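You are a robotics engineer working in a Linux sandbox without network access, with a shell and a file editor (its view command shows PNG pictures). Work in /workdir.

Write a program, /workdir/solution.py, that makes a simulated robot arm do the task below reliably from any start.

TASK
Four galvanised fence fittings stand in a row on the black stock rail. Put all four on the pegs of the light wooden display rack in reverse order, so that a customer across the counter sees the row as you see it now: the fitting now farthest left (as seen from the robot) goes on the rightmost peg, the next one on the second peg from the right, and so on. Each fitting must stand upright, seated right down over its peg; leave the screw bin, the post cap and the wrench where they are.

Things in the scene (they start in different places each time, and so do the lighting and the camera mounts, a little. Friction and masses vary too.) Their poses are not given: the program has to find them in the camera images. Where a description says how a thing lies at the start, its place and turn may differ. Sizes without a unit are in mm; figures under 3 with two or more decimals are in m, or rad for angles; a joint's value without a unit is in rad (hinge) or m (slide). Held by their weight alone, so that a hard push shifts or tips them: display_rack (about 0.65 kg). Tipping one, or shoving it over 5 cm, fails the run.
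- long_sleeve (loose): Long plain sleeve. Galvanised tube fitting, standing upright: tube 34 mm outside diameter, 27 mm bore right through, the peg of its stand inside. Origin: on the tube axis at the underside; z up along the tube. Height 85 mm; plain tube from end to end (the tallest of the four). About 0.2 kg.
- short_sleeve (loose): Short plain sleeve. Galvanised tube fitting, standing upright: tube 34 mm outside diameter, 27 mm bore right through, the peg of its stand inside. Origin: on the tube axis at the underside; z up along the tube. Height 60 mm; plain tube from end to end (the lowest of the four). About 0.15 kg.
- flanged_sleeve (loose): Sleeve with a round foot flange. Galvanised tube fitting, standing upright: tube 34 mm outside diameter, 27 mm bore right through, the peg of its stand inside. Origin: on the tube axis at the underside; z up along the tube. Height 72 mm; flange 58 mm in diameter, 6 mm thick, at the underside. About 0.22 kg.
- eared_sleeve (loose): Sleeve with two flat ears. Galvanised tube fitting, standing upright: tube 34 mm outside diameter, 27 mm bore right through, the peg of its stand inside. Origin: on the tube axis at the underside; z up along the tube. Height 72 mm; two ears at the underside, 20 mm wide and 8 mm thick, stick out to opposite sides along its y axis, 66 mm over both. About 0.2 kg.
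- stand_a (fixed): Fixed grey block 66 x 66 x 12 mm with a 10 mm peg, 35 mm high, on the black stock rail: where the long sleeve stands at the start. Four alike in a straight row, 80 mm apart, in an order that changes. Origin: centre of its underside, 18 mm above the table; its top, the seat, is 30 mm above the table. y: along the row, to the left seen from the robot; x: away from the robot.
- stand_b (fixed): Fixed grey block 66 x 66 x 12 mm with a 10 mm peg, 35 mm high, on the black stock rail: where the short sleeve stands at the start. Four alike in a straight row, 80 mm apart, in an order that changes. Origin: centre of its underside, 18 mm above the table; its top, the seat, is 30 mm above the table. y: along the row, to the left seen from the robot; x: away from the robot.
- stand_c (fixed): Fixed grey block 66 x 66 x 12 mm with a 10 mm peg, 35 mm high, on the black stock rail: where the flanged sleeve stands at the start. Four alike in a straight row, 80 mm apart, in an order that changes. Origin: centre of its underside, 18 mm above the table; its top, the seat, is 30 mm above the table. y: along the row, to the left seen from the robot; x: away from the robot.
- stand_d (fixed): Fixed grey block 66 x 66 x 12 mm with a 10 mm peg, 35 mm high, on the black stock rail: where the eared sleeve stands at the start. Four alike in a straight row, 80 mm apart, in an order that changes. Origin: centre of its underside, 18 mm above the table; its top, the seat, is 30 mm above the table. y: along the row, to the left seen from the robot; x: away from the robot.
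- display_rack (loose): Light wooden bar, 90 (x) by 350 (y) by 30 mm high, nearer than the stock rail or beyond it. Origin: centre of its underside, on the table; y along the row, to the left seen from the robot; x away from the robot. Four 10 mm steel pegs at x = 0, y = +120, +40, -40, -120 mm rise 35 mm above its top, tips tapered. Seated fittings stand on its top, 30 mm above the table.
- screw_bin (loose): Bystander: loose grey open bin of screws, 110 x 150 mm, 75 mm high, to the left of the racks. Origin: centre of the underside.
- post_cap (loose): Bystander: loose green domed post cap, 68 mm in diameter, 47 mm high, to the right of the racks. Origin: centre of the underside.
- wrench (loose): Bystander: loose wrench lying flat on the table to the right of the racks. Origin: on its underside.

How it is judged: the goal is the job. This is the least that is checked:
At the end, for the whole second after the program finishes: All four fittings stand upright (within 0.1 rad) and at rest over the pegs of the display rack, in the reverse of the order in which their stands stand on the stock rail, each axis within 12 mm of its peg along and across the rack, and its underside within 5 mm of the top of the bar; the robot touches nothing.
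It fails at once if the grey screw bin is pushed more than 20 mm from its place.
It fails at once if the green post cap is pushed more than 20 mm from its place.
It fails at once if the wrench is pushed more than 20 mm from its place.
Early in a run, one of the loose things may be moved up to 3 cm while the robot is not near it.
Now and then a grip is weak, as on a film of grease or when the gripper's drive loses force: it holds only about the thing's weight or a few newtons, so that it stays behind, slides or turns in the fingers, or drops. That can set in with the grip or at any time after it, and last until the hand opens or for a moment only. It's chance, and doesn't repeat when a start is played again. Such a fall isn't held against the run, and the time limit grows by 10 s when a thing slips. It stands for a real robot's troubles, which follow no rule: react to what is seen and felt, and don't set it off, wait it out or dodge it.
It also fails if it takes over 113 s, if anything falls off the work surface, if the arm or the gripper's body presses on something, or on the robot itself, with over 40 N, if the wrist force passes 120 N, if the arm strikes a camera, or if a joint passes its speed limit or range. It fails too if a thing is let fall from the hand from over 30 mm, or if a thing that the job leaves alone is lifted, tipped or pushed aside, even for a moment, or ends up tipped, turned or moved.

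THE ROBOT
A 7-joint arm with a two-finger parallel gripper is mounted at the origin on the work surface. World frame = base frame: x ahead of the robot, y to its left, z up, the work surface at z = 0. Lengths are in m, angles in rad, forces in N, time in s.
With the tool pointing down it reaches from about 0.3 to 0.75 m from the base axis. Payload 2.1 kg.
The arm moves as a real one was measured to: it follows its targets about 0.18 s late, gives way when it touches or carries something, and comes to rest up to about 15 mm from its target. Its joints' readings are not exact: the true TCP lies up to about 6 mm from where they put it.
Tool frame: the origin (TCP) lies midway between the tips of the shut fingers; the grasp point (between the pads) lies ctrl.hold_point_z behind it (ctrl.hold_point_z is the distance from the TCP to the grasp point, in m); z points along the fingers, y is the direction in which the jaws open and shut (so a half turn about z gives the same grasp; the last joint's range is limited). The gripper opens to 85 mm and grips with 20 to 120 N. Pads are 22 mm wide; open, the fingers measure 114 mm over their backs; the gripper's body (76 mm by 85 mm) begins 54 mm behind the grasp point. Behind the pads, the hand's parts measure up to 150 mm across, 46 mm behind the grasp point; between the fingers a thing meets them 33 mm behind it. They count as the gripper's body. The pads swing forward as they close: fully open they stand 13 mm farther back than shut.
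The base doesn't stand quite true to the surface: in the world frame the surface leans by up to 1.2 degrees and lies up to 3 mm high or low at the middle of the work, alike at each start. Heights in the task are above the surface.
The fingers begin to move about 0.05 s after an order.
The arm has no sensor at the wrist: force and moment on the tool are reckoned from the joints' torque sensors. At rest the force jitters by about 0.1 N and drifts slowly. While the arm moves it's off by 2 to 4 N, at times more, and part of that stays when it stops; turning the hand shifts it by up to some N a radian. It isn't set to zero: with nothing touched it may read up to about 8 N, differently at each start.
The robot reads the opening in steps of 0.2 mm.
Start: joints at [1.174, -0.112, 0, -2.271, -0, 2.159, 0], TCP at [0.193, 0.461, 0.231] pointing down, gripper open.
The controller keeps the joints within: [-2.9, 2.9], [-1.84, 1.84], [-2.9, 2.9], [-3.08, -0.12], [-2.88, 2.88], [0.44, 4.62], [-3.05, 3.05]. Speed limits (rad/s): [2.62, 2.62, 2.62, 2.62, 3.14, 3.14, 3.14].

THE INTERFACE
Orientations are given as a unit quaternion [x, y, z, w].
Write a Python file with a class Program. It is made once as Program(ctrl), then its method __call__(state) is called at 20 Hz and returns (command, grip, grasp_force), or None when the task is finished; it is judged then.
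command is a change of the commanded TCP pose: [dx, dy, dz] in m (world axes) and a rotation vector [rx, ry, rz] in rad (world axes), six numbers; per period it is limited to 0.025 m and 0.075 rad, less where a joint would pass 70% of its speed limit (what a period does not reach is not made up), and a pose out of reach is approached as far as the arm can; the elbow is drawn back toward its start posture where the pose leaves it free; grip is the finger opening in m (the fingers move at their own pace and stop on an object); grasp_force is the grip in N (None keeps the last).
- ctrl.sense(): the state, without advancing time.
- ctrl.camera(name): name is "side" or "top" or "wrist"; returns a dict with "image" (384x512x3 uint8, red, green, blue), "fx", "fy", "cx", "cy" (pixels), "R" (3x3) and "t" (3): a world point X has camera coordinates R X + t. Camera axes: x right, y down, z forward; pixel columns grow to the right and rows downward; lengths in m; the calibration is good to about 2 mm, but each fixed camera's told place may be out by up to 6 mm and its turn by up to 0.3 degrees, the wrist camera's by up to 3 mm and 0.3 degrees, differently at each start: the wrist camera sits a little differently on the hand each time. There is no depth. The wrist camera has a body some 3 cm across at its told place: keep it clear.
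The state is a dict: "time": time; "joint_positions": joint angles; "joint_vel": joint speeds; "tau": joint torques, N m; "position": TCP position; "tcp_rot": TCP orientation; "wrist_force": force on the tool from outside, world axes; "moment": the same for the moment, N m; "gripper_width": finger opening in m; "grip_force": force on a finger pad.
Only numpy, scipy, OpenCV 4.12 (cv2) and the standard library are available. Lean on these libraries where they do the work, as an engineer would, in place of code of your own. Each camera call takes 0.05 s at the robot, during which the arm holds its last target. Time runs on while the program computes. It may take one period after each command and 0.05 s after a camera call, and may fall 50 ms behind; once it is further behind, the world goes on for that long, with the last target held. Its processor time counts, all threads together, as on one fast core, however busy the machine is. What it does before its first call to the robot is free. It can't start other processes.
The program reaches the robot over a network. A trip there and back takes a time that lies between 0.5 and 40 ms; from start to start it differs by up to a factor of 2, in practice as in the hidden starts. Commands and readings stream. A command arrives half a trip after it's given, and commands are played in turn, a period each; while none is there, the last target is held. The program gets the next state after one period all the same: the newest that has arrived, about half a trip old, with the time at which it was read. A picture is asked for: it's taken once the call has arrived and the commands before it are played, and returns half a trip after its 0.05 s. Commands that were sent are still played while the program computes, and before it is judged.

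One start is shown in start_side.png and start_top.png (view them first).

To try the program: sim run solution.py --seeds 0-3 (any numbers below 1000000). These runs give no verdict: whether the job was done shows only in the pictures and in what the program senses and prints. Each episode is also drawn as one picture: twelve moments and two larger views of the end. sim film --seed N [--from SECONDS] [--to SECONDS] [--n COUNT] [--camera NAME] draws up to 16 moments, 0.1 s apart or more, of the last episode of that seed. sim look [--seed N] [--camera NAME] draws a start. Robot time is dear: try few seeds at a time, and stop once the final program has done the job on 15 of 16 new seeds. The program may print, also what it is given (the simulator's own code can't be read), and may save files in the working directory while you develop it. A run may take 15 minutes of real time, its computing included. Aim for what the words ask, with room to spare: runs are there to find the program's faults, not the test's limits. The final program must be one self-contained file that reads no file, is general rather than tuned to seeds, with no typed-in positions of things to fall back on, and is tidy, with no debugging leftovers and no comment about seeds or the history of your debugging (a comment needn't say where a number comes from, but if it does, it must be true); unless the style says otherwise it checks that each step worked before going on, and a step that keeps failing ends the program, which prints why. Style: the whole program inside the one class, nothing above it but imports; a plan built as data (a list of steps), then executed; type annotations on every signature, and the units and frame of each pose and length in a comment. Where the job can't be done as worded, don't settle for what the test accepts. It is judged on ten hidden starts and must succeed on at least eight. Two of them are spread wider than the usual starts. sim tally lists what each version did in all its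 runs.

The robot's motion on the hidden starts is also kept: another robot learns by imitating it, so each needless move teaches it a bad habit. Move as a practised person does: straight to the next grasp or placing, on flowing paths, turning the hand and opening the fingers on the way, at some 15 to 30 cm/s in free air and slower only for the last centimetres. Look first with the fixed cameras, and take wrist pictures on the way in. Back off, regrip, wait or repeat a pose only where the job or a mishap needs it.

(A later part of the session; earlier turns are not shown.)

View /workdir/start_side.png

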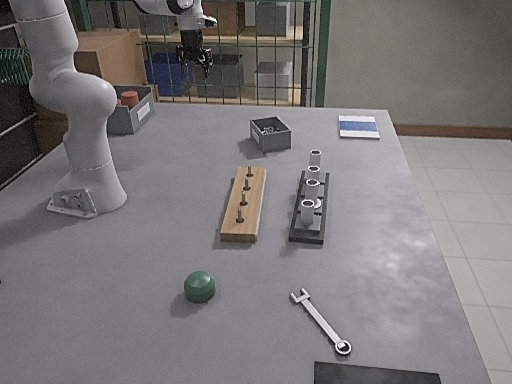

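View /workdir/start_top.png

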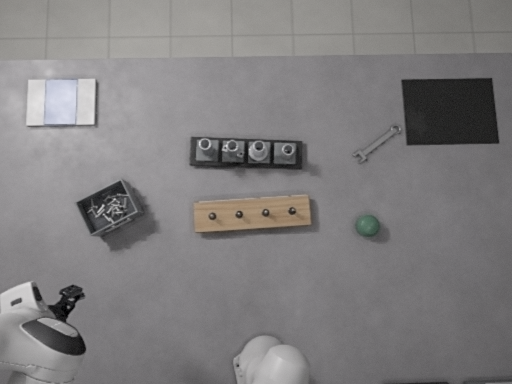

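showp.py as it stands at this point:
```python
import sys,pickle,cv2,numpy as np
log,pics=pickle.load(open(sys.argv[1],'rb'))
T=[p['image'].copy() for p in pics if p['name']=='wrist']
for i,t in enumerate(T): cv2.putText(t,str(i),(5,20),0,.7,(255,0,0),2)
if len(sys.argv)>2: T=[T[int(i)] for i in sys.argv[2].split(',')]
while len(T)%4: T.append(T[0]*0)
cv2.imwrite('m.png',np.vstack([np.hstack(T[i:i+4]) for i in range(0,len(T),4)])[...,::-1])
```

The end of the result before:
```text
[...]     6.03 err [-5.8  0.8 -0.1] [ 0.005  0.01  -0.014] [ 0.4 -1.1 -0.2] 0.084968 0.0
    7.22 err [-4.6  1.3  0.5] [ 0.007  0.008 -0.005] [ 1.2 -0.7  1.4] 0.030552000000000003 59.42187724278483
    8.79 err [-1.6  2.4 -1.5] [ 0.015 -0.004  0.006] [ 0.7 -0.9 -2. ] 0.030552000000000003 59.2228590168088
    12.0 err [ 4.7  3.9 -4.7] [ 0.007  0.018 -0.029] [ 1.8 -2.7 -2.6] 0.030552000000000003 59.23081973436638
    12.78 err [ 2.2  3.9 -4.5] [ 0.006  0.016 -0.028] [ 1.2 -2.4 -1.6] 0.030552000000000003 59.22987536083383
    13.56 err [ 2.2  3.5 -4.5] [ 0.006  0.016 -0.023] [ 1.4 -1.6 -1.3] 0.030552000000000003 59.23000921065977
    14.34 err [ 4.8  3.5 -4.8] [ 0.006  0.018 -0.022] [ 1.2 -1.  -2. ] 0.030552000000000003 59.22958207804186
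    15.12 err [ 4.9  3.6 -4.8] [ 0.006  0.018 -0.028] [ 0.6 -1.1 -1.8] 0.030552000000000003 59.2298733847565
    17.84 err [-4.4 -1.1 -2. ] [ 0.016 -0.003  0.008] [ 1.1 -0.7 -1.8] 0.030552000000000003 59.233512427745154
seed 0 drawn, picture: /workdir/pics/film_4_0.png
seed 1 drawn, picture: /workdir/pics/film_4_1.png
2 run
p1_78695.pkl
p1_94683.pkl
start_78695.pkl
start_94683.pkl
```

```bash
cd /workdir; python3 showp.py data/p1_94683.pkl 2,3,4,5,6,7,9,10,11,13,14,16,21,22,23,24; cp m.png m2.png;  python3 showp.py data/p1_78695.pkl 3,4,6,9,10,14,16,24
```

View /workdir/m2.png

View /workdir/m.png

View /workdir/pics/film_4_1.png

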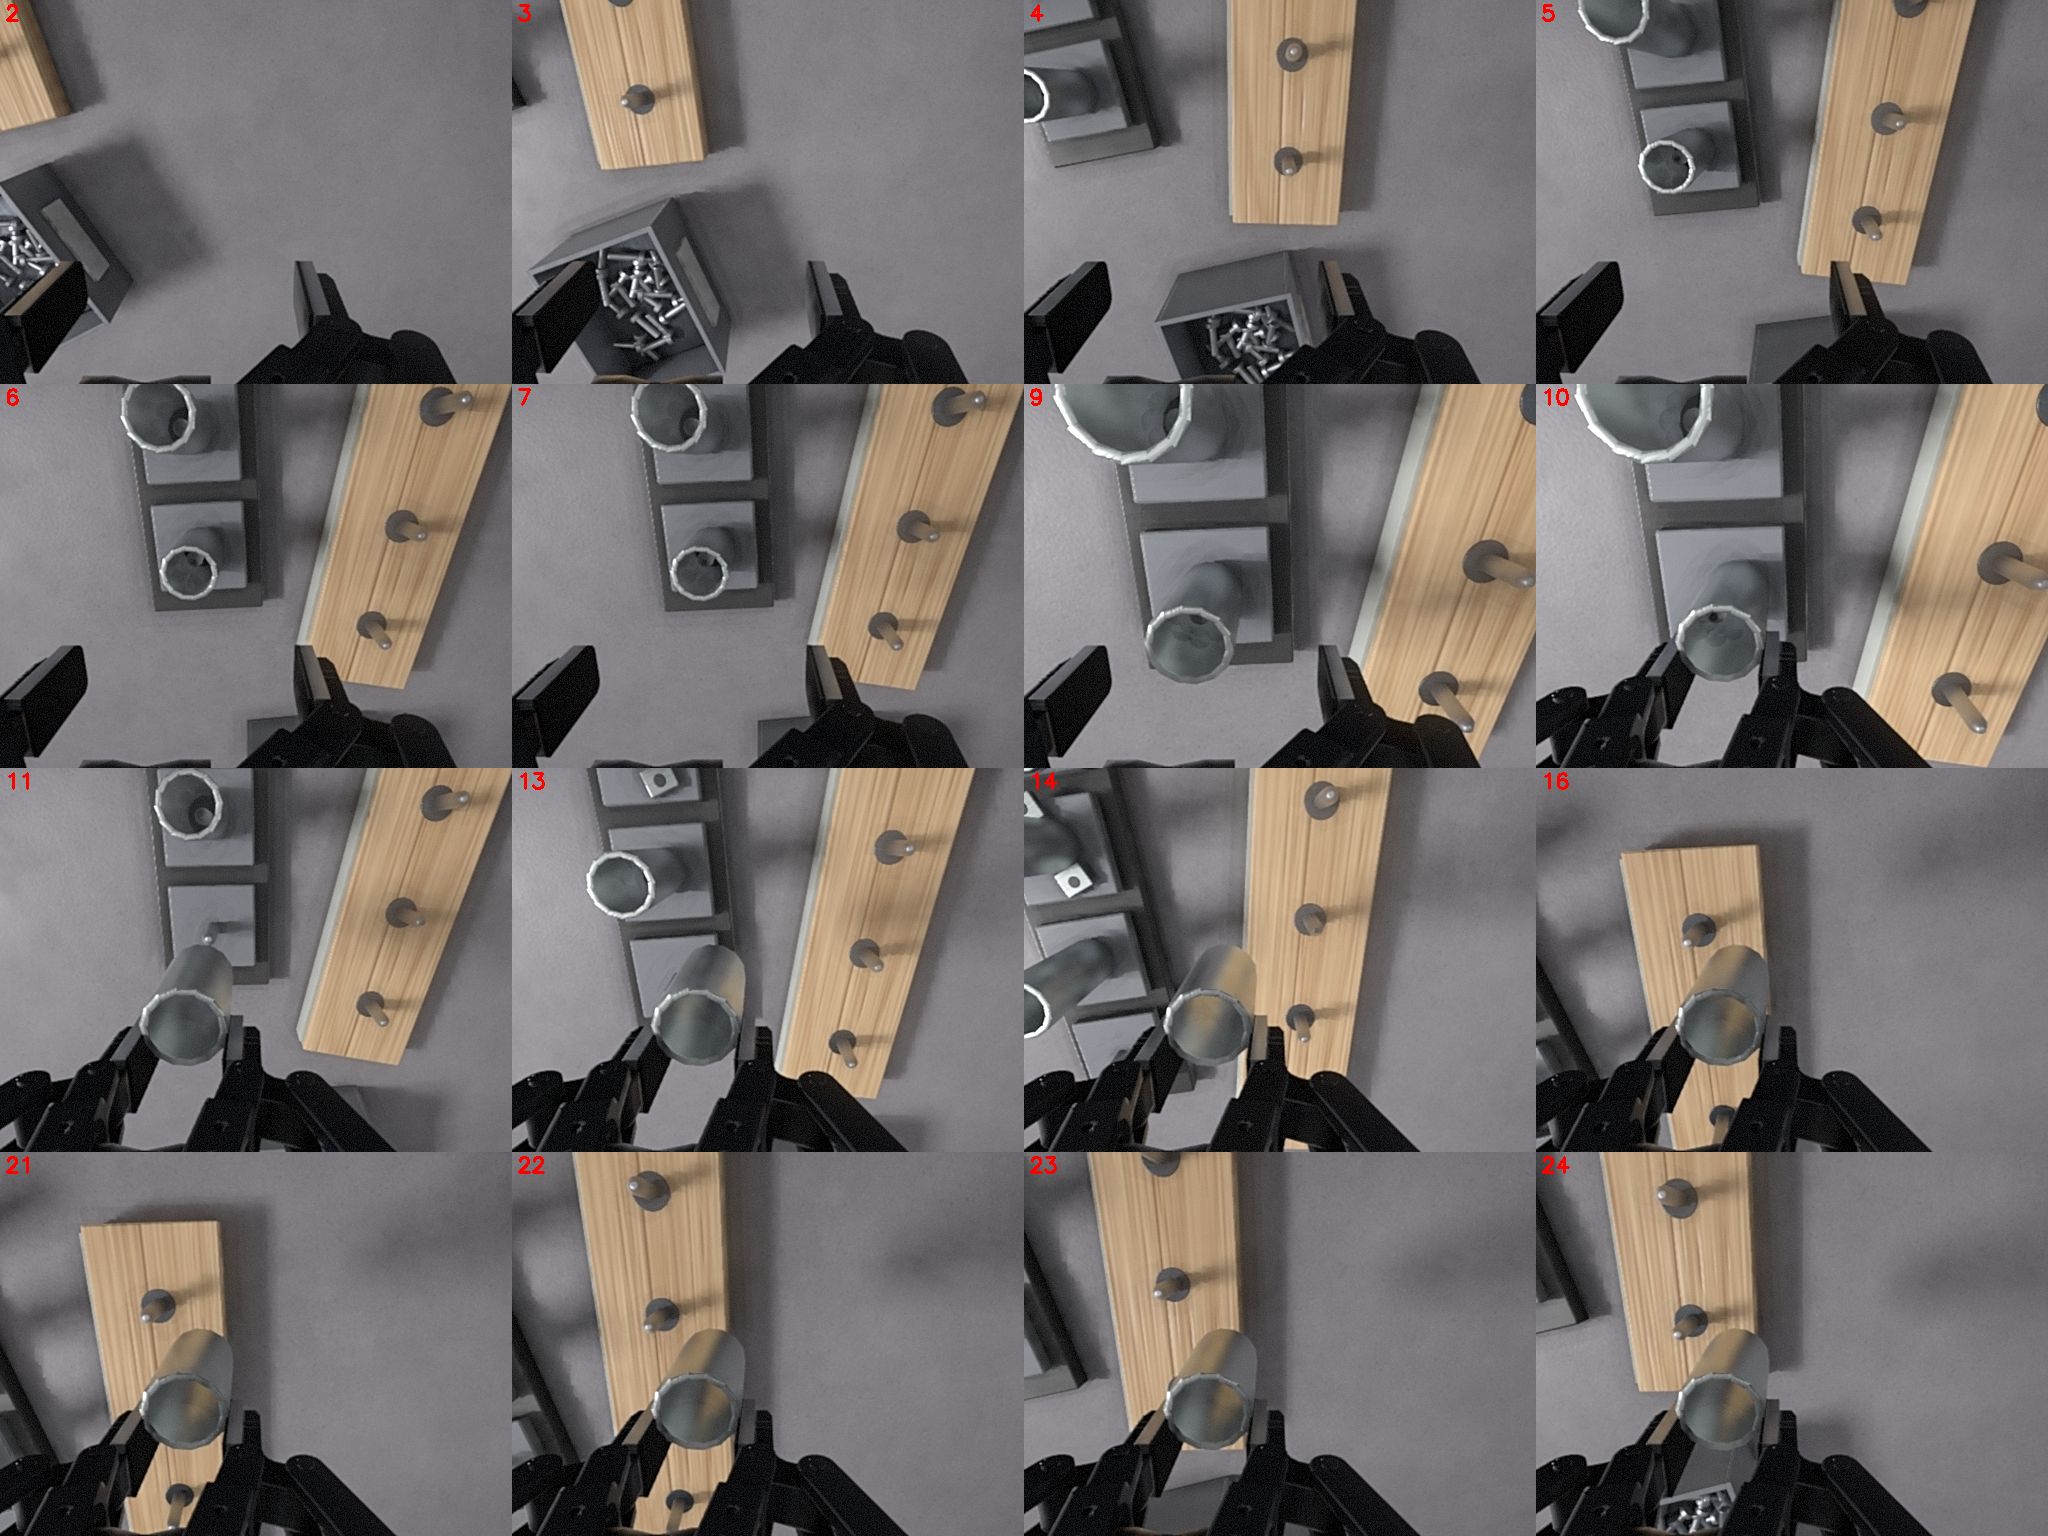

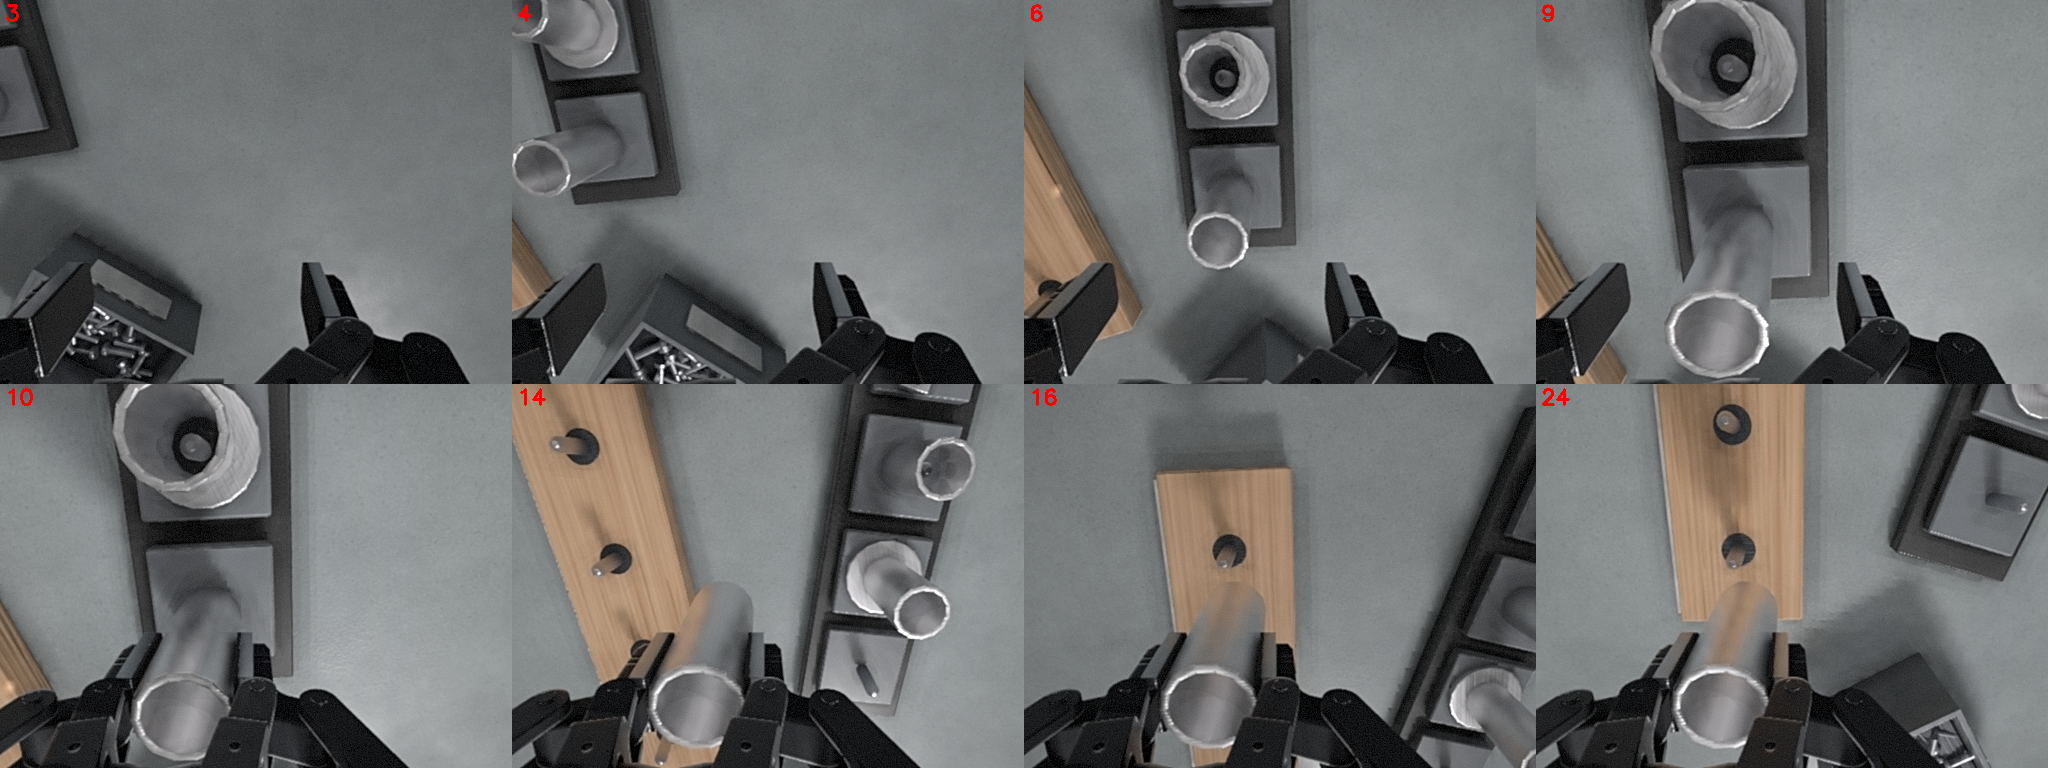

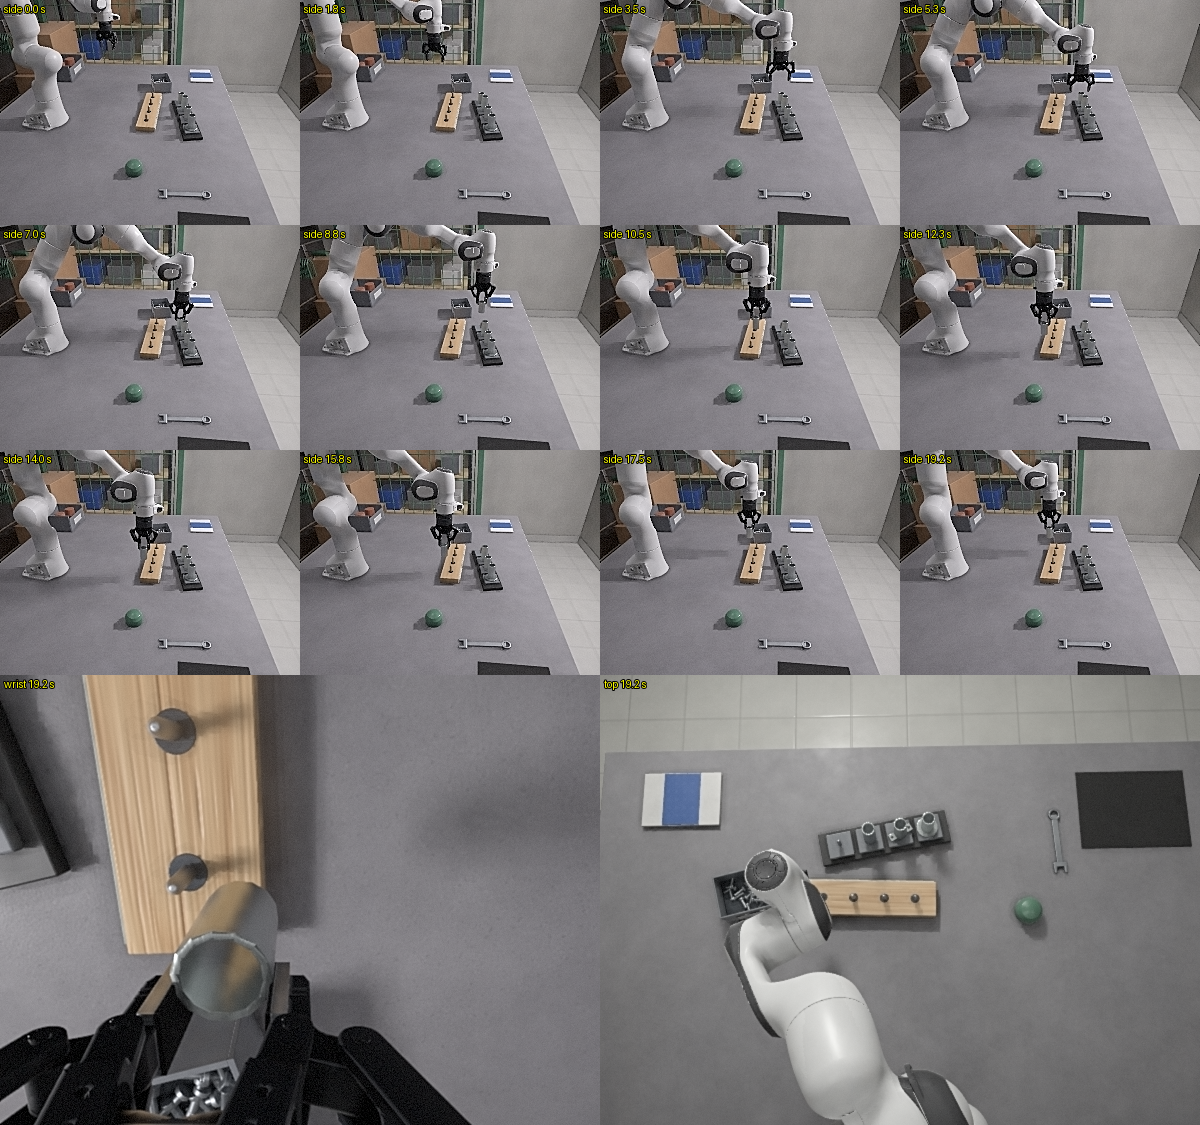

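```bash
cd /workdir; python3 -c "import matplotlib" ; cat > an.py <<'E'
import pickle,numpy as np
from scipy.spatial.transform import Rotation as Rot
np.set_printoptions(precision=1,suppress=True,linewidth=200)
log,pics=pickle.load(open('data/p1_94683.pkl','rb'))
for st,p,q in log[:215:1]:
    print('%.3f'%st['time'],p*1000,(st['position']-p)*1000,(Rot.from_quat(st['tcp_rot'])*Rot.from_quat(q).inv()).as_rotvec()*1000,st['wrist_force'],'%.1f %.0f'%(st['gripper_width']*1000,st['grip_force']))
for c in pics[2:]:
    a=c['after'];R=Rot.from_quat(a['tcp_rot']).as_matrix()
    print('%.3f %.3f'%(c['st']['time'],a['time']),R.T@(-c['R'].T@c['t']-a['position'])*1000,Rot.from_matrix(c['R']@R).as_rotvec()*1000, [k for k in c][-5:])
E
python3 an.py
```

```text
0.000 [193.9 461.3 232. ] [-0.5  0.3  0.1] [ 0.  -0.  -0.6] [-0.1 -3.  -0.9] 85.4 0
0.258 [195.4 460.4 231.8] [-2.   1.2  0.4] [ 0.  -0.  -2.5] [-0.2 -3.  -1. ] 85.4 0
0.308 [197.8 459.  231.3] [-4.4  2.6  0.8] [ 0.  -0.  -5.5] [-0.1 -2.9 -1. ] 85.1 0
0.358 [201.1 457.  230.7] [-7.7  4.5  1.4] [ 0.1 -0.  -9.6] [ 0.  -2.9 -1. ] 85.0 0
0.408 [205.3 454.6 230. ] [-11.8   6.9   2.1] [  0.    0.  -14.9] [-0.4 -2.7 -0.8] 85.0 0
0.458 [210.3 451.7 229.1] [-16.5   9.7   3. ] [  0.1  -0.  -21.8] [-0.6 -2.5 -0.8] 85.0 0
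0.508 [216.  448.3 228. ] [-21.3  12.7   4.1] [  0.2   0.1 -31. ] [-0.8 -2.4 -0.4] 85.0 0
0.558 [222.5 444.4 226.9] [-26.1  15.8   5.2] [  0.3   0.3 -41.3] [-0.8 -2.8 -0.9] 85.0 0
0.692 [229.8 440.2 225.6] [-23.9  15.8   6.4] [  0.5   1.6 -47.6] [-0.3 -2.6 -1.6] 85.0 0
0.742 [237.6 435.6 224.2] [-27.6  18.4   7.7] [  0.5   2.2 -57. ] [-1.  -2.1 -1.3] 85.0 0
0.792 [246.1 430.6 222.6] [-32.3  21.3   9. ] [  0.2   2.9 -65.1] [-0.7 -1.4 -0.9] 85.0 0
0.842 [255.2 425.3 221. ] [-37.3  24.2  10.1] [ -0.4   3.8 -71.7] [-0.1 -2.   0.1] 85.0 0
0.892 [264.8 419.6 219.3] [-42.1  26.8  11.2] [ -1.5   5.  -77.5] [-0.6 -1.1 -0.6] 85.0 0
0.942 [275.  413.7 217.5] [-46.4  29.   12.1] [ -2.4   6.4 -82.7] [-1.5 -0.1 -0.9] 85.0 0
0.992 [285.6 407.5 215.6] [-50.   30.9  12.9] [ -2.6   7.7 -87.8] [-0.3 -0.9 -0.5] 85.0 0
1.042 [296.6 401.  213.6] [-52.8  32.4  13.6] [ -2.3   8.7 -92.7] [-0.1 -2.6 -0.5] 85.0 0
1.167 [308.1 394.3 211.5] [-40.3  24.9  11.8] [ -0.9  10.  -83.2] [ 1.6 -2.  -0.5] 85.0 0
1.217 [319.8 387.4 209.4] [-43.5  26.5  12.4] [ -0.6  10.9 -92.5] [ 1.2 -2.6  0. ] 85.0 0
1.267 [331.9 380.3 207.2] [-48.3  29.1  13.2] [  -0.4   11.5 -100. ] [ 0.1 -2.3 -1. ] 85.0 0
1.317 [344.3 373.  205. ] [-53.6  32.1  14.1] [   0.    11.4 -104.5] [-0.4 -1.7  0.2] 85.0 0
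1.367 [356.9 365.6 202.8] [-58.5  34.9  14.8] [   0.7   11.  -107.5] [-0.8 -1.2  0.3] 85.0 0
1.417 [369.7 358.1 200.5] [-62.5  36.9  15.3] [   1.5   10.5 -110.1] [-0.5 -1.  -1.2] 85.0 0
1.467 [382.6 350.5 198.1] [-65.5  38.   15.4] [   2.5   10.1 -112.6] [ 0.1 -1.6 -1.1] 85.0 0
1.517 [395.7 342.9 195.8] [-67.8  38.2  15.2] [   3.4    9.5 -114.8] [ 0.3 -1.7 -0.6] 85.0 0
1.650 [408.9 335.1 193.4] [-50.   23.    9.8] [  4.1   7.  -94.8] [ 1.6 -2.9 -1.3] 85.0 0
1.700 [422.  327.4 191.1] [-53.6  23.2   9.7] [   3.1    6.5 -103.4] [ 1.8 -3.2 -1.3] 85.0 0
1.750 [435.2 319.7 188.7] [-58.9  25.   10.1] [   1.9    5.8 -109.4] [ 0.1 -2.6 -1.6] 85.0 0
1.800 [448.4 312.  186.3] [-64.3  27.6  10.9] [   1.2    4.3 -111.7] [-0.7 -1.1 -1.8] 85.0 0
1.850 [461.4 304.3 184. ] [-68.7  30.1  12. ] [   0.5    2.2 -112. ] [-0.3 -1.  -1.3] 85.0 0
1.900 [474.4 296.7 181.7] [-71.7  31.8  13. ] [  -0.6   -0.6 -111.4] [ 0.7 -2.  -1. ] 85.0 0
1.950 [487.2 289.2 179.4] [-73.2  32.4  14. ] [  -2.3   -3.6 -110.6] [ 0.  -0.8 -0.8] 85.0 0
2.000 [499.8 281.8 177.1] [-73.4  32.   14.6] [  -4.7   -6.7 -109.7] [ 0.5 -1.1  0.1] 85.0 0
2.133 [512.2 274.5 174.9] [-52.   17.3  11.6] [ -8.9  -9.6 -86.4] [ 1.1 -1.9 -1.2] 85.0 0
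2.183 [524.2 267.5 172.7] [-53.9  17.6  11.5] [-10.2  -9.4 -93.5] [ 1.2 -2.9 -1.6] 85.0 0
2.233 [536.  260.5 170.6] [-57.3  19.2  11.5] [-11.5  -9.1 -98.1] [ 1.7 -1.9 -0.9] 85.0 0
2.283 [547.5 253.8 168.5] [-60.8  21.6  11.7] [-11.8  -9.1 -99.1] [-0.6 -0.8 -1.2] 85.0 0
2.333 [558.5 247.4 166.6] [-63.3  23.8  12.1] [-11.4  -9.8 -98.6] [ 0.6 -1.1 -1.3] 85.0 0
2.383 [569.1 241.1 164.7] [-64.3  25.4  12.5] [-10.5 -11.2 -97.3] [-0.   0.7 -1.5] 85.0 0
2.433 [579.2 235.2 162.8] [-64.   25.9  12.9] [ -9.4 -13.4 -95.7] [-0.1 -0.5 -0.9] 85.0 0
2.483 [588.9 229.5 161.1] [-62.4  25.5  13. ] [ -8.5 -15.9 -94.1] [ 0.3 -0.8 -0.5] 85.0 0
2.608 [598.  224.2 159.5] [-43.1  13.7   9.8] [ -8.5 -21.5 -75. ] [ 1.8 -1.6 -1.1] 85.0 0
2.658 [606.5 219.2 157.9] [-42.6  12.6   9.1] [ -9.6 -21.8 -78.4] [ 1.6 -2.6 -1.6] 85.0 0
2.708 [614.3 214.6 156.5] [-43.2  12.3   8.4] [-11.2 -21.4 -79.8] [ 1.  -0.3 -1.1] 85.0 0
2.758 [621.6 210.4 155.2] [-43.6  12.4   8. ] [-12.7 -21.  -78.7] [ 1.1 -1.3 -1.3] 85.0 0
2.808 [628.1 206.5 154.1] [-43.3  12.5   7.8] [-13.8 -20.8 -76. ] [ 1.2 -0.7 -0.7] 85.0 0
2.858 [633.8 203.2 153. ] [-42.   12.2   7.7] [-14.7 -20.8 -72.3] [ 1.1 -1.  -1.1] 85.0 0
2.908 [638.8 200.2 152.1] [-39.8  11.3   7.6] [-15.4 -20.8 -68.2] [ 0.3 -0.6 -1.2] 85.0 0
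2.958 [643.  197.8 151.4] [-36.8   9.8   7.3] [-16.2 -20.8 -63.9] [ 1.  -1.1 -0.4] 85.0 0
3.092 [646.3 195.8 150.8] [-22.8   1.4   4.9] [-18.2 -19.8 -47.4] [ 1.  -0.8 -1.9] 85.0 0
3.142 [648.7 194.4 150.4] [-20.5  -0.1   4.1] [-18.7 -19.1 -46.2] [ 2.2  0.  -1.1] 85.0 0
3.192 [650.2 193.6 150.1] [-18.3  -1.3   3.2] [-19.2 -18.2 -43.5] [ 1.2 -1.6 -1.1] 85.0 0
3.242 [650.7 193.3 150. ] [-15.7  -2.3   2.3] [-19.4 -17.4 -39.3] [ 1.5 -0.7 -1.8] 85.0 0
3.292 [650.7 193.3 150. ] [-12.9  -3.2   1.7] [-19.1 -16.7 -34.7] [ 1.1 -1.2 -0.7] 85.0 0
3.342 [650.7 193.3 150. ] [-10.4  -3.7   1.2] [-18.4 -16.2 -31. ] [ 0.3 -0.6 -1.2] 85.0 0
3.392 [650.7 193.3 150. ] [-8.3 -4.1  0.8] [-17.5 -15.7 -28.3] [ 0.7 -0.8 -0.5] 85.0 0
3.442 [650.7 193.3 150. ] [-6.7 -4.2  0.5] [-16.3 -15.2 -26.5] [ 0.8 -0.8 -0.4] 85.0 0
3.492 [650.7 193.3 150. ] [-5.7 -4.1  0.2] [-14.9 -14.6 -25.5] [ 1.6 -0.6 -1.2] 85.0 0
3.542 [650.7 193.3 150. ] [-5.  -3.7  0.1] [-13.3 -14.  -24.8] [ 2.1  0.  -1.8] 85.0 0
3.592 [650.7 193.3 150. ] [-4.6 -3.2  0. ] [-11.6 -13.5 -24.5] [ 2.3  0.2 -1.6] 85.0 0
3.642 [650.7 193.3 150. ] [-4.5 -2.6  0.1] [ -9.7 -13.  -24.2] [ 2.1 -0.5 -1.8] 85.0 0
3.692 [650.7 193.3 150. ] [-4.4 -2.   0.2] [ -7.9 -12.5 -23.8] [ 1.6 -0.5 -2.1] 85.0 0
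3.742 [650.7 193.3 150. ] [-4.4 -1.4  0.3] [ -6.2 -12.  -23.5] [ 1.7 -0.1 -2.2] 85.0 0
3.792 [650.7 193.3 150. ] [-4.4 -0.9  0.3] [ -4.5 -11.6 -23.2] [ 1.3  0.3 -2.4] 85.0 0
3.842 [650.7 193.3 150. ] [-4.4 -0.5  0.4] [ -2.8 -11.2 -23.1] [ 1.1  0.4 -2.5] 85.0 0
3.892 [650.7 193.3 150. ] [-4.4 -0.2  0.3] [ -1.3 -10.8 -23. ] [ 1.1  0.1 -1.7] 85.0 0
3.942 [650.7 193.3 150. ] [-4.5  0.2  0.3] [  0.3 -10.3 -23. ] [ 1.5 -0.  -1.3] 85.0 0
3.992 [650.7 193.3 150. ] [-4.5  0.4  0.2] [  1.7  -9.8 -23.1] [ 0.9 -0.3 -1.5] 85.0 0
4.042 [650.7 193.3 150. ] [-4.5  0.6  0.2] [  3.2  -9.4 -23.1] [ 0.8  0.  -1.7] 85.0 0
4.092 [650.7 193.3 150. ] [-4.6  0.9  0.1] [  4.6  -8.8 -23.2] [ 1.   0.2 -2.2] 85.0 0
4.142 [650.7 193.3 150. ] [-4.6  1.1 -0. ] [  6.   -8.4 -23.3] [ 1.1  0.  -2. ] 85.0 0
4.192 [650.7 193.3 150. ] [-4.6  1.3 -0.1] [  7.3  -7.9 -23.4] [ 1.1 -0.4 -1.8] 85.0 0
4.242 [650.7 193.3 150. ] [-4.6  1.5 -0.1] [  8.7  -7.5 -23.5] [ 1.1 -0.4 -2. ] 85.0 0
4.292 [650.8 193.3 149.1] [-4.7  1.7  0.7] [  9.8  -7.1 -23.3] [ 0.8 -0.2 -1.8] 85.0 0
4.425 [650.9 193.2 146.7] [-4.8  2.   3.1] [ 11.1  -6.6 -21.9] [ 0.4 -0.5 -2.1] 85.0 0
4.475 [651.1 193.1 142.8] [-5.1  2.1  6.9] [ 11.3  -6.4 -21.6] [ 0.4 -0.6 -2.1] 85.0 0
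4.525 [651.4 193.  137.8] [-5.4  2.1 11.8] [ 11.5  -6.2 -21.3] [ 0.5 -0.6 -2.3] 85.0 0
4.575 [651.8 192.9 131.9] [-5.8  2.3 17.5] [ 11.6  -5.8 -20.8] [ 0.8 -0.5 -1.8] 85.0 0
4.625 [652.2 192.7 125.4] [-6.4  2.3 23.4] [ 11.6  -4.8 -20.4] [ 0.4 -1.  -0.9] 85.0 0
4.750 [652.6 192.6 118.3] [-8.1  2.  25. ] [ 10.    2.6 -19.7] [ 1.5 -0.4 -0.1] 85.0 0
4.800 [653.  192.4 111.1] [-8.9  1.8 29. ] [  9.    5.7 -19.8] [ 2.2 -0.2 -0.2] 85.0 0
4.850 [653.5 192.3 103.8] [-9.3  1.7 32.7] [  8.3   7.7 -20. ] [ 1.9 -1.8  0.8] 85.0 0
4.900 [653.9 192.1  96.8] [-9.4  1.8 35.8] [  7.9   8.4 -20.1] [ 1.  -0.8  0.4] 85.0 0
4.950 [654.3 192.   90.2] [-9.2  1.9 37.6] [  7.7   8.6 -20.2] [ 1.7 -1.8 -0.7] 85.0 0
5.000 [654.6 191.8  84.3] [-8.8  2.  37.8] [  7.4   8.6 -20.4] [ 0.6 -1.5 -0.1] 85.0 0
5.133 [654.9 191.7  79.3] [-7.3  1.7 24.5] [  6.    9.1 -21.1] [ 2.3 -0.6 -0.5] 85.0 0
5.183 [655.2 191.6  75.5] [-7.3  1.5 21.9] [  5.   10.2 -21.4] [ 1.  -0.7 -0.8] 85.0 0
5.233 [655.3 191.6  73. ] [-7.2  1.3 19. ] [  4.3  10.9 -21.5] [ 1.6  0.7 -1. ] 85.0 0
5.283 [655.4 191.6  72.1] [-7.   1.2 15.3] [  3.9  11.1 -21.6] [ 1.5 -0.6 -1.5] 85.0 0
5.333 [655.4 191.6  72.1] [-6.7  1.2 11.2] [  3.8  11.  -21.4] [ 1.2 -0.4 -0.7] 85.0 0
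5.383 [655.4 191.6  72.1] [-6.5  1.1  7.6] [  3.7  10.8 -21.2] [ 1.4 -0.9 -0.7] 85.0 0
5.433 [655.4 191.6  72.1] [-6.3  1.   4.6] [  3.6  10.8 -20.9] [ 0.9 -2.  -0.8] 85.0 0
5.483 [655.4 191.6  72.1] [-6.2  1.   2.4] [  3.5  10.8 -20.4] [ 1.1 -1.2 -1. ] 85.0 0
5.533 [655.4 191.6  72.1] [-6.2  0.9  0.9] [  3.4  10.9 -19.9] [ 1.7 -0.6 -1. ] 85.0 0
5.583 [655.4 191.6  72.1] [-6.1  0.8  0.2] [  3.5  10.9 -19.3] [ 1.3 -1.1 -0.8] 85.0 0
5.633 [655.4 191.6  72.1] [-6.1  0.8  0.1] [  3.6  10.8 -18.7] [ 0.9 -1.  -0.4] 85.0 0
5.683 [655.4 191.6  72.1] [-5.9  0.8  0.1] [  3.8  10.3 -18.1] [ 0.8 -0.8 -0.6] 85.0 0
5.733 [655.4 191.6  72.1] [-5.9  0.8  0.1] [  4.   10.2 -17.6] [ 0.8 -0.8 -0.1] 85.0 0
5.783 [655.4 191.6  72.1] [-5.8  0.8  0.1] [  4.1  10.1 -16.9] [ 0.9 -1.2 -0.4] 85.0 0
5.833 [655.4 191.6  72.1] [-5.8  0.8  0.1] [  4.2  10.1 -16.3] [ 0.9 -1.1 -0.3] 85.0 0
5.883 [655.4 191.6  72.1] [-5.8  0.8  0. ] [  4.3  10.1 -15.8] [ 0.7 -1.1 -0.4] 85.0 0
5.933 [655.4 191.6  72.1] [-5.8  0.8 -0. ] [  4.4  10.1 -15.2] [ 0.6 -0.9 -0.4] 85.0 0
5.983 [655.4 191.6  72.1] [-5.8  0.8 -0. ] [  4.5  10.1 -14.6] [ 0.2 -1.  -0.2] 85.0 0
6.033 [655.4 191.6  72.1] [-5.8  0.8 -0.1] [  4.6  10.2 -14.1] [ 0.4 -1.1 -0.2] 85.0 0
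6.167 [655.4 191.6  72.1] [-5.8  0.8 -0.2] [  4.7  10.3 -12.7] [ 0.3 -1.1 -0.4] 85.0 0
6.217 [655.4 191.6  72.1] [-5.8  0.7 -0.2] [  4.8  10.3 -12.5] [ 0.2 -0.9 -0.5] 82.7 0
6.267 [655.4 191.6  72.1] [-5.8  0.7 -0.2] [  4.9  10.3 -12.2] [ 0.  -0.8 -0.5] 76.2 0
6.317 [655.4 191.6  72.1] [-5.7  0.7 -0.2] [  5.   10.3 -11.9] [-0.  -0.7 -0.5] 69.3 0
6.367 [655.4 191.6  72.1] [-5.8  0.8 -0.3] [  5.   10.4 -11.4] [-0.1 -0.9 -0.6] 62.2 0
6.417 [655.4 191.6  72.1] [-5.8  0.8 -0.2] [  5.1  10.3 -10.9] [-0.1 -0.8 -0.5] 54.9 0
6.467 [655.4 191.6  72.1] [-5.8  0.8 -0.3] [  5.1  10.4 -10.5] [ 0.1 -0.7 -0.6] 47.3 0
6.517 [655.4 191.6  72.1] [-5.3  0.8 -0.1] [  5.4   9.1 -10. ] [ 1.2 -0.9 -0.2] 39.5 0
6.567 [655.4 191.6  72.1] [-5.1  0.9 -0. ] [ 5.6  8.3 -9.6] [-3.  -0.9 15.9] 31.8 26
6.617 [655.4 191.6  72.1] [-4.3  1.2  1.3] [ 6.4  6.2 -9.1] [ 1.8 -0.7 -0.8] 30.6 59
6.667 [655.4 191.6  72.1] [-4.3  1.3  1.3] [ 6.8  6.1 -8.7] [ 0.8 -0.9 -1.7] 30.6 59
6.717 [655.4 191.6  72.1] [-4.4  1.3  1. ] [ 6.7  6.6 -8.2] [ 1.3 -0.8 -1.6] 30.6 59
6.767 [655.4 191.6  72.1] [-4.5  1.2  0.8] [ 6.7  7.  -7.9] [ 1.4 -1.  -1.4] 30.6 59
6.817 [655.4 191.6  72.1] [-4.5  1.2  0.6] [ 6.8  7.2 -7.5] [ 1.4 -0.6 -1.4] 30.6 59
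6.867 [655.4 191.6  72.1] [-4.6  1.2  0.6] [ 6.9  7.4 -7.1] [ 1.7 -0.3 -1. ] 30.6 59
6.917 [655.4 191.6  72.1] [-4.6  1.2  0.6] [ 6.9  7.5 -6.7] [ 1.5 -0.4 -0.6] 30.6 59
6.967 [655.4 191.6  72.1] [-4.6  1.2  0.5] [ 7.   7.5 -6.3] [ 1.8 -0.4 -0. ] 30.6 59
7.017 [655.4 191.6  72.1] [-4.6  1.2  0.5] [ 7.   7.5 -6. ] [ 1.8 -0.5  0.3] 30.6 59
7.067 [655.4 191.6  72.1] [-4.6  1.3  0.5] [ 7.   7.6 -5.5] [ 1.7 -0.7  0.6] 30.6 59
7.117 [655.4 191.6  72.1] [-4.6  1.2  0.5] [ 7.   7.6 -5.2] [ 1.4 -0.6  1. ] 30.6 59
7.167 [655.4 191.6  72.1] [-4.6  1.2  0.4] [ 7.   7.7 -4.9] [ 1.4 -0.7  1.1] 30.6 59
7.217 [655.4 191.6  73.2] [-4.6  1.3 -0.6] [ 7.1  7.7 -4.5] [ 1.2 -0.7  1.4] 30.6 59
7.342 [655.4 191.6  76.4] [-4.6  1.2 -3.8] [ 7.1  7.8 -3.7] [ 0.9 -0.8  1.8] 30.6 59
7.392 [655.4 191.6  81.2] [-4.6  1.2 -8.6] [ 7.2  7.8 -3.6] [ 0.7 -1.   1.8] 30.6 59
7.442 [655.4 191.6  87.5] [ -4.6   1.2 -14.8] [ 7.2  7.7 -3.4] [ 0.5 -1.   1. ] 30.6 59
7.492 [655.4 191.6  94.9] [ -4.5   1.2 -22.2] [ 7.2  7.5 -3.1] [ 1.  -0.7 -0.8] 30.6 59
7.542 [655.4 191.6 103.2] [ -4.3   1.2 -30.2] [ 7.2  7.  -2.9] [ 1.  -0.7 -2. ] 30.6 59
7.592 [655.4 191.6 112. ] [ -3.7   1.3 -38.3] [ 7.5  5.6 -2.5] [ 1.6 -0.8 -2.6] 30.6 59
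7.642 [655.4 191.6 121.1] [ -2.8   1.5 -45.3] [ 8.2  2.9 -2. ] [ 2.5 -1.4 -3. ] 30.6 59
7.692 [655.4 191.6 130.3] [ -1.9   1.8 -50.8] [ 8.8  0.9 -1.5] [ 1.8 -0.4 -3.8] 30.6 59
7.742 [655.4 191.6 139.1] [ -1.1   2.1 -54.3] [ 9.3 -0.4 -0.9] [ 2.  -1.4 -2.8] 30.6 59
7.792 [655.4 191.6 147.4] [ -0.5   2.4 -55.4] [ 9.9 -1.3 -0.2] [ 2.  -0.7 -3.8] 30.6 59
7.842 [655.4 191.6 154.8] [  0.1   2.6 -54.2] [10.6 -2.   0.4] [ 1.5 -0.1 -3.9] 30.6 59
7.892 [655.4 191.6 161.1] [  0.5   2.9 -50.7] [11.3 -2.7  1.1] [ 2.  -1.4 -3.2] 30.6 59
7.942 [655.4 191.6 165.9] [  0.7   3.1 -45.3] [12.2 -3.4  1.7] [ 2.6 -1.4 -1.9] 30.6 59
7.992 [655.4 191.6 169. ] [  0.8   3.2 -38.1] [13.  -4.2  2.2] [ 2.3 -0.9 -1.3] 30.6 59
8.042 [655.4 191.6 170.1] [  0.8   3.3 -29.4] [13.8 -4.9  2.8] [ 0.9 -1.3 -1.1] 30.6 59
8.092 [655.4 191.6 170.1] [  0.5   3.2 -20.6] [14.5 -5.5  3.1] [ 1.6 -0.9 -1.1] 30.6 59
8.142 [655.4 191.6 170.1] [  0.2   3.1 -13.1] [15.1 -6.   3.5] [ 2.3  0.3 -0.7] 30.6 59
8.192 [655.4 191.6 170.1] [-0.1  3.  -7.3] [15.6 -6.4  3.8] [ 1.9 -0.5 -1.2] 30.6 59
8.242 [655.4 191.6 170.1] [-0.4  2.9 -3.5] [15.9 -6.6  4. ] [ 0.8 -0.  -1.5] 30.6 59
8.292 [655.4 191.6 170.1] [-0.7  2.7 -1.5] [16.  -6.5  4.2] [ 0.6 -1.5 -0.8] 30.6 59
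8.342 [655.4 191.6 170.1] [-1.   2.7 -1.1] [15.8 -6.   4.4] [ 1.2 -1.7 -1.5] 30.6 59
8.392 [655.4 191.6 170.1] [-1.2  2.5 -1.3] [15.5 -5.1  4.6] [ 1.  -1.4 -2.1] 30.6 59
8.442 [655.4 191.6 170.1] [-1.4  2.4 -1.4] [15.1 -4.4  4.9] [ 0.9 -1.1 -2.5] 30.6 59
8.492 [655.4 191.6 170.1] [-1.5  2.4 -1.5] [15.  -3.9  5.1] [ 0.9 -1.2 -1.9] 30.6 59
8.542 [655.4 191.6 170.1] [-1.5  2.4 -1.5] [14.9 -3.8  5.3] [ 0.8 -1.1 -2.1] 30.6 59
8.592 [655.4 191.6 170.1] [-1.6  2.4 -1.5] [14.9 -3.7  5.5] [ 0.8 -1.1 -2. ] 30.6 59
8.642 [655.4 191.6 170.1] [-1.6  2.4 -1.5] [14.8 -3.6  5.7] [ 0.7 -1.1 -2. ] 30.6 59
8.692 [655.4 191.6 170.1] [-1.6  2.4 -1.5] [14.9 -3.7  5.8] [ 0.7 -1.1 -2. ] 30.6 59
8.742 [655.4 191.6 170.1] [-1.6  2.4 -1.5] [14.9 -3.6  5.9] [ 0.8 -1.1 -1.9] 30.6 59
8.792 [654.9 191.2 170.1] [-1.2  2.8 -1.5] [14.9 -3.6  6.6] [ 0.7 -0.9 -2. ] 30.6 59
8.925 [653.7 189.9 169.9] [-0.   4.  -1.3] [14.9 -3.5  8.3] [ 0.6 -1.  -1.8] 30.6 59
8.975 [651.8 187.9 169.6] [ 2.  6. -1.] [14.9 -3.5 10.6] [ 0.5 -0.9 -2. ] 30.6 59
9.025 [649.1 185.2 169.1] [ 4.6  8.7 -0.5] [15.  -3.6 13.6] [ 0.6 -1.  -2. ] 30.6 59
9.075 [645.8 181.8 168.6] [ 8.  11.9  0. ] [14.9 -3.6 17.3] [ 0.8 -1.1 -2. ] 30.6 59
9.125 [641.9 177.8 167.9] [12.  15.5  0.7] [14.9 -3.6 21.3] [ 0.4 -1.3 -1.7] 30.6 59
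9.175 [637.5 173.3 167.2] [16.6 19.3  1.3] [14.8 -3.4 25.3] [ 1.3 -1.1 -1.2] 30.6 59
9.225 [632.5 168.2 166.3] [21.4 23.1  1.5] [14.5 -2.2 29.3] [ 1.8  0.  -1. ] 30.6 59
9.358 [627.1 162.6 165.4] [22.4 21.5 -1.5] [11.9  8.1 27. ] [ 1.4 -1.2 -1.9] 30.6 59
9.408 [621.2 156.6 164.5] [26.2 24.5 -1.7] [11.2 11.4 30.1] [ 1.6 -0.6 -3.1] 30.6 59
9.458 [615.  150.2 163.4] [30.5 28.1 -1.5] [10.9 13.2 34. ] [ 2.7 -0.8 -2.2] 30.6 59
9.508 [608.4 143.5 162.3] [34.8 31.8 -1.2] [10.9 14.1 38. ] [ 2.5 -0.  -1.2] 30.6 59
9.558 [601.5 136.5 161.2] [38.7 35.3 -0.9] [11.1 14.5 41.8] [ 2.4 -0.  -1.7] 30.6 59
9.608 [594.5 129.2 160. ] [42.  38.3 -0.6] [11.3 14.8 44.8] [ 2.1 -0.  -1.2] 30.6 59
9.658 [587.2 121.8 158.8] [44.8 40.7 -0.3] [11.4 15.3 47.2] [ 3.1 -0.2 -1.6] 30.6 59
9.708 [579.8 114.2 157.6] [47.2 42.3 -0.1] [11.3 15.7 48.5] [ 2.1  0.8 -1.9] 30.6 59
9.833 [572.3 106.6 156.3] [40.1 32.7 -1.2] [10.1 17.1 35.7] [ 1.2 -1.9 -2.6] 30.6 59
9.883 [564.8  98.8 155.1] [42.  34.1 -0.5] [ 9.9 17.9 36.3] [ 0.9 -1.2 -2.8] 30.6 59
9.933 [557.2  91.1 153.8] [44.3 36.5  0.3] [ 9.9 18.2 38.2] [ 1.5 -1.3 -2.1] 30.6 59
9.983 [549.7  83.4 152.6] [46.5 39.1  1. ] [ 9.9 18.1 40.3] [ 1.7 -0.8 -2.6] 30.6 59
10.033 [542.3  75.9 151.3] [48.2 41.2  1.4] [ 9.8 18.1 41.7] [ 2.5 -0.5 -1.5] 30.6 59
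10.083 [535.1  68.4 150.1] [49.2 42.5  1.4] [ 9.7 18.5 41.8] [ 2.8 -0.6 -1.7] 30.6 59
10.133 [528.   61.2 149. ] [49.6 42.9  1.2] [ 9.5 19.  40.6] [ 2.9 -1.  -1.4] 30.6 59
10.183 [521.2  54.2 147.8] [49.5 42.4  0.9] [ 9.  19.8 38.2] [ 3.  -0.1 -2.4] 30.6 59
10.317 [514.6  47.5 146.7] [36.8 28.1 -1.7] [ 7.1 21.4 16.7] [ 0.4 -1.9 -2. ] 30.6 59
10.367 [508.4  41.1 145.7] [36.9 28.3 -1.4] [ 6.8 21.7 15.2] [ 1.8 -2.2 -2.1] 30.6 59
10.417 [502.5  35.1 144.7] [37.6 29.6 -0.8] [ 6.9 21.4 15.1] [ 1.7 -1.1 -2.1] 30.6 59
10.467 [497.1  29.5 143.8] [37.9 30.9 -0.4] [ 7.  21.  15.3] [ 2.4  0.  -1.9] 30.6 59
10.517 [492.1  24.4 143. ] [37.7 31.6 -0.4] [ 7.  20.8 14.7] [ 1.9 -0.2 -2.1] 30.6 59
10.567 [487.6  19.8 142.2] [36.6 31.2 -0.6] [ 6.7 21.  12.9] [ 1.4 -0.7 -2.4] 30.6 59
10.617 [483.7  15.8 141.6] [34.9 29.8 -1. ] [ 6.3 21.3  9.6] [ 1.9 -1.3 -2.3] 30.6 59
10.667 [480.4  12.5 141. ] [32.5 27.5 -1.6] [ 5.7 21.7  5.2] [ 1.4 -1.  -2.2] 30.6 59
10.800 [477.8   9.7 140.6] [21.2 15.9 -3.6] [  4.5  22.2 -11.9] [ 1.6 -2.4 -2.1] 30.6 59
10.850 [475.8   7.7 140.3] [19.2 14.2 -3.6] [  4.7  21.9 -14.2] [ 1.4 -1.2 -2.3] 30.6 59
10.900 [474.6   6.5 140.1] [17.3 12.9 -3.6] [  5.1  21.4 -16.3] [ 1.8 -1.7 -2.3] 30.6 59
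10.950 [474.2   6.1 140. ] [14.9 11.4 -3.7] [  5.3  20.8 -18.8] [ 0.9 -1.4 -2.7] 30.6 59
11.000 [474.2   6.1 140. ] [12.4  9.8 -4. ] [  5.5  20.4 -21.3] [ 1.8 -1.2 -2.5] 30.6 59
11.050 [474.2   6.1 140. ] [10.2  8.3 -4.2] [  5.6  20.  -23.5] [ 1.9 -0.9 -2.4] 30.6 59
11.100 [474.2   6.1 140. ] [ 8.3  7.  -4.4] [  5.8  19.8 -25.2] [ 1.1 -1.  -3.1] 30.6 59
11.150 [474.2   6.1 140. ] [ 6.8  6.  -4.6] [  6.   19.5 -26.5] [ 1.6 -2.2 -3. ] 30.6 59
11.200 [474.2   6.1 140. ] [ 5.8  5.3 -4.7] [  6.2  19.2 -27.3] [ 1.1 -2.1 -2. ] 30.6 59
11.250 [474.2   6.1 140. ] [ 5.2  4.9 -4.7] [  6.4  18.9 -27.9] [ 1.  -2.4 -2.6] 30.6 59
11.300 [474.2   6.1 140. ] [ 4.9  4.6 -4.6] [  6.5  18.5 -28.2] [ 1.3 -2.6 -2.7] 30.6 59
11.350 [474.2   6.1 140. ] [ 4.7  4.5 -4.6] [  6.6  18.3 -28.5] [ 1.5 -2.3 -2.6] 30.6 59
11.400 [474.2   6.1 140. ] [ 4.7  4.4 -4.6] [  6.6  18.1 -28.6] [ 1.6 -2.2 -2.2] 30.6 59
11.450 [474.2   6.1 140. ] [ 4.7  4.2 -4.6] [  6.6  18.  -28.8] [ 1.7 -2.3 -2.3] 30.6 59
11.500 [474.2   6.1 140. ] [ 4.7  4.1 -4.7] [  6.6  18.  -28.9] [ 1.8 -2.4 -2.3] 30.6 59
11.550 [474.2   6.1 140. ] [ 4.7  4.  -4.7] [  6.6  17.9 -29. ] [ 1.9 -2.3 -2.2] 30.6 59
11.600 [474.2   6.1 140. ] [ 4.7  3.9 -4.7] [  6.6  17.9 -29. ] [ 1.9 -2.2 -2.4] 30.6 59
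11.650 [474.2   6.1 140. ] [ 4.7  3.9 -4.6] [  6.6  17.9 -29. ] [ 1.9 -2.3 -2.4] 30.6 59
11.700 [474.2   6.1 140. ] [ 4.7  3.8 -4.7] [  6.6  17.9 -29. ] [ 1.8 -2.4 -2.4] 30.6 59
11.750 [474.2   6.1 140. ] [ 4.7  3.9 -4.7] [  6.6  17.9 -29. ] [ 1.8 -2.3 -2.5] 30.6 59
11.800 [474.2   6.1 140. ] [ 4.7  3.9 -4.7] [  6.6  17.9 -29. ] [ 1.7 -2.4 -2.6] 30.6 59
11.850 [474.2   6.1 140. ] [ 4.7  3.9 -4.7] [  6.5  17.9 -28.9] [ 1.7 -2.6 -2.4] 30.6 59
11.900 [474.2   6.1 140. ] [ 4.7  3.9 -4.7] [  6.5  17.9 -28.8] [ 1.8 -2.5 -2.6] 30.6 59
11.950 [474.2   6.1 140. ] [ 4.7  3.9 -4.7] [  6.5  17.9 -28.8] [ 1.8 -2.6 -2.5] 30.6 59
12.000 [475.7   6.1 140. ] [ 3.2  3.9 -4.7] [  6.5  17.9 -28.8] [ 1.8 -2.7 -2.6] 30.6 59
12.125 [477.2   6.1 140. ] [ 1.7  3.9 -4.6] [  6.5  17.8 -28.7] [ 1.9 -2.7 -2.5] 30.6 59
12.175 [477.2   6.1 140. ] [ 1.7  3.9 -4.6] [  6.5  17.8 -28.7] [ 1.8 -2.6 -2.6] 30.6 59
12.225 [477.2   6.1 140. ] [ 1.8  3.9 -4.6] [  6.5  17.7 -28.7] [ 1.6 -2.5 -2.3] 30.6 59
12.275 [477.2   6.1 140. ] [ 1.9  3.9 -4.6] [  6.5  17.2 -28.5] [ 1.6 -2.5 -2.2] 30.6 59
0.558 0.642 [ -76.1  -28.5 -143.3] [ 241.  -239.4 1555.9] ['R', 't', 'name', 'st', 'after']
1.042 1.117 [ -73.8  -35.9 -144.7] [ 241.5 -237.8 1547.5] ['R', 't', 'name', 'st', 'after']
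1.517 1.600 [ -68.9  -41.  -146.7] [ 240.6 -237.6 1540.4] ['R', 't', 'name', 'st', 'after']
2.000 2.083 [ -67.8  -41.1 -145.6] [ 242.1 -240.  1538.8] ['R', 't', 'name', 'st', 'after']
2.483 2.558 [ -68.7  -36.1 -145.5] [ 239.3 -240.  1544.1] ['R', 't', 'name', 'st', 'after']
2.958 3.042 [ -70.5  -32.1 -144.7] [ 242.2 -238.9 1547.6] ['R', 't', 'name', 'st', 'after']
4.292 4.375 [ -76.2  -24.1 -143.4] [ 240.1 -239.3 1556.6] ['R', 't', 'name', 'st', 'after']
4.625 4.700 [ -76.   -23.9 -145.2] [ 242.8 -237.8 1557.3] ['R', 't', 'name', 'st', 'after']
5.000 5.083 [ -75.9  -24.9 -151.2] [ 241.  -240.3 1557.5] ['R', 't', 'name', 'st', 'after']
6.033 6.117 [ -76.1  -24.1 -143.3] [ 240.4 -239.9 1556.6] ['R', 't', 'name', 'st', 'after']
7.217 7.292 [ -76.1  -24.1 -143.3] [ 240.5 -239.9 1556.8] ['R', 't', 'name', 'st', 'after']
8.792 8.875 [ -76.1  -24.1 -143.3] [ 240.4 -240.  1557. ] ['R', 't', 'name', 'st', 'after']
9.225 9.308 [ -73.6  -22.1 -144.8] [ 244.2 -237.2 1561.5] ['R', 't', 'name', 'st', 'after']
9.708 9.783 [ -70.2  -16.9 -144.3] [ 240.4 -241.2 1565.8] ['R', 't', 'name', 'st', 'after']
10.183 10.267 [ -67.5  -14.4 -145. ] [ 240.5 -242.  1570.1] ['R', 't', 'name', 'st', 'after']
10.667 10.750 [ -69.7  -17.4 -144.5] [ 240.2 -241.7 1566.5] ['R', 't', 'name', 'st', 'after']
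12.000 12.075 [ -76.2  -24.  -143.3] [ 240.5 -240.  1557.1] ['R', 't', 'name', 'st', 'after']
12.775 12.858 [ -76.1  -24.  -143.3] [ 240.4 -240.  1557.2] ['R', 't', 'name', 'st', 'after']
13.558 13.642 [ -76.1  -24.  -143.3] [ 240.4 -240.  1557.3] ['R', 't', 'name', 'st', 'after']
14.342 14.417 [ -76.1  -24.1 -143.3] [ 240.4 -240.1 1557.2] ['R', 't', 'name', 'st', 'after']
15.117 15.200 [ -76.2  -24.  -143.3] [ 240.4 -240.  1557. ] ['R', 't', 'name', 'st', 'after']
15.550 15.633 [ -81.8  -24.2 -143.3] [ 241.1 -239.4 1549.6] ['R', 't', 'name', 'st', 'after']
16.033 16.108 [ -89.   -22.9 -142.3] [ 238.  -241.8 1555.6] ['R', 't', 'name', 'st', 'after']
16.508 16.592 [ -88.5  -24.3 -143.9] [ 238.9 -238.9 1557.1] ['R', 't', 'name', 'st', 'after']
17.842 17.925 [ -76.1  -24.1 -143.3] [ 240.5 -240.3 1557.1] ['R', 't', 'name', 'st', 'after']
Traceback (most recent call last):
  File "<string>", line 1, in <module>
    import matplotlib
ModuleNotFoundError: No module named 'matplotlib'
```

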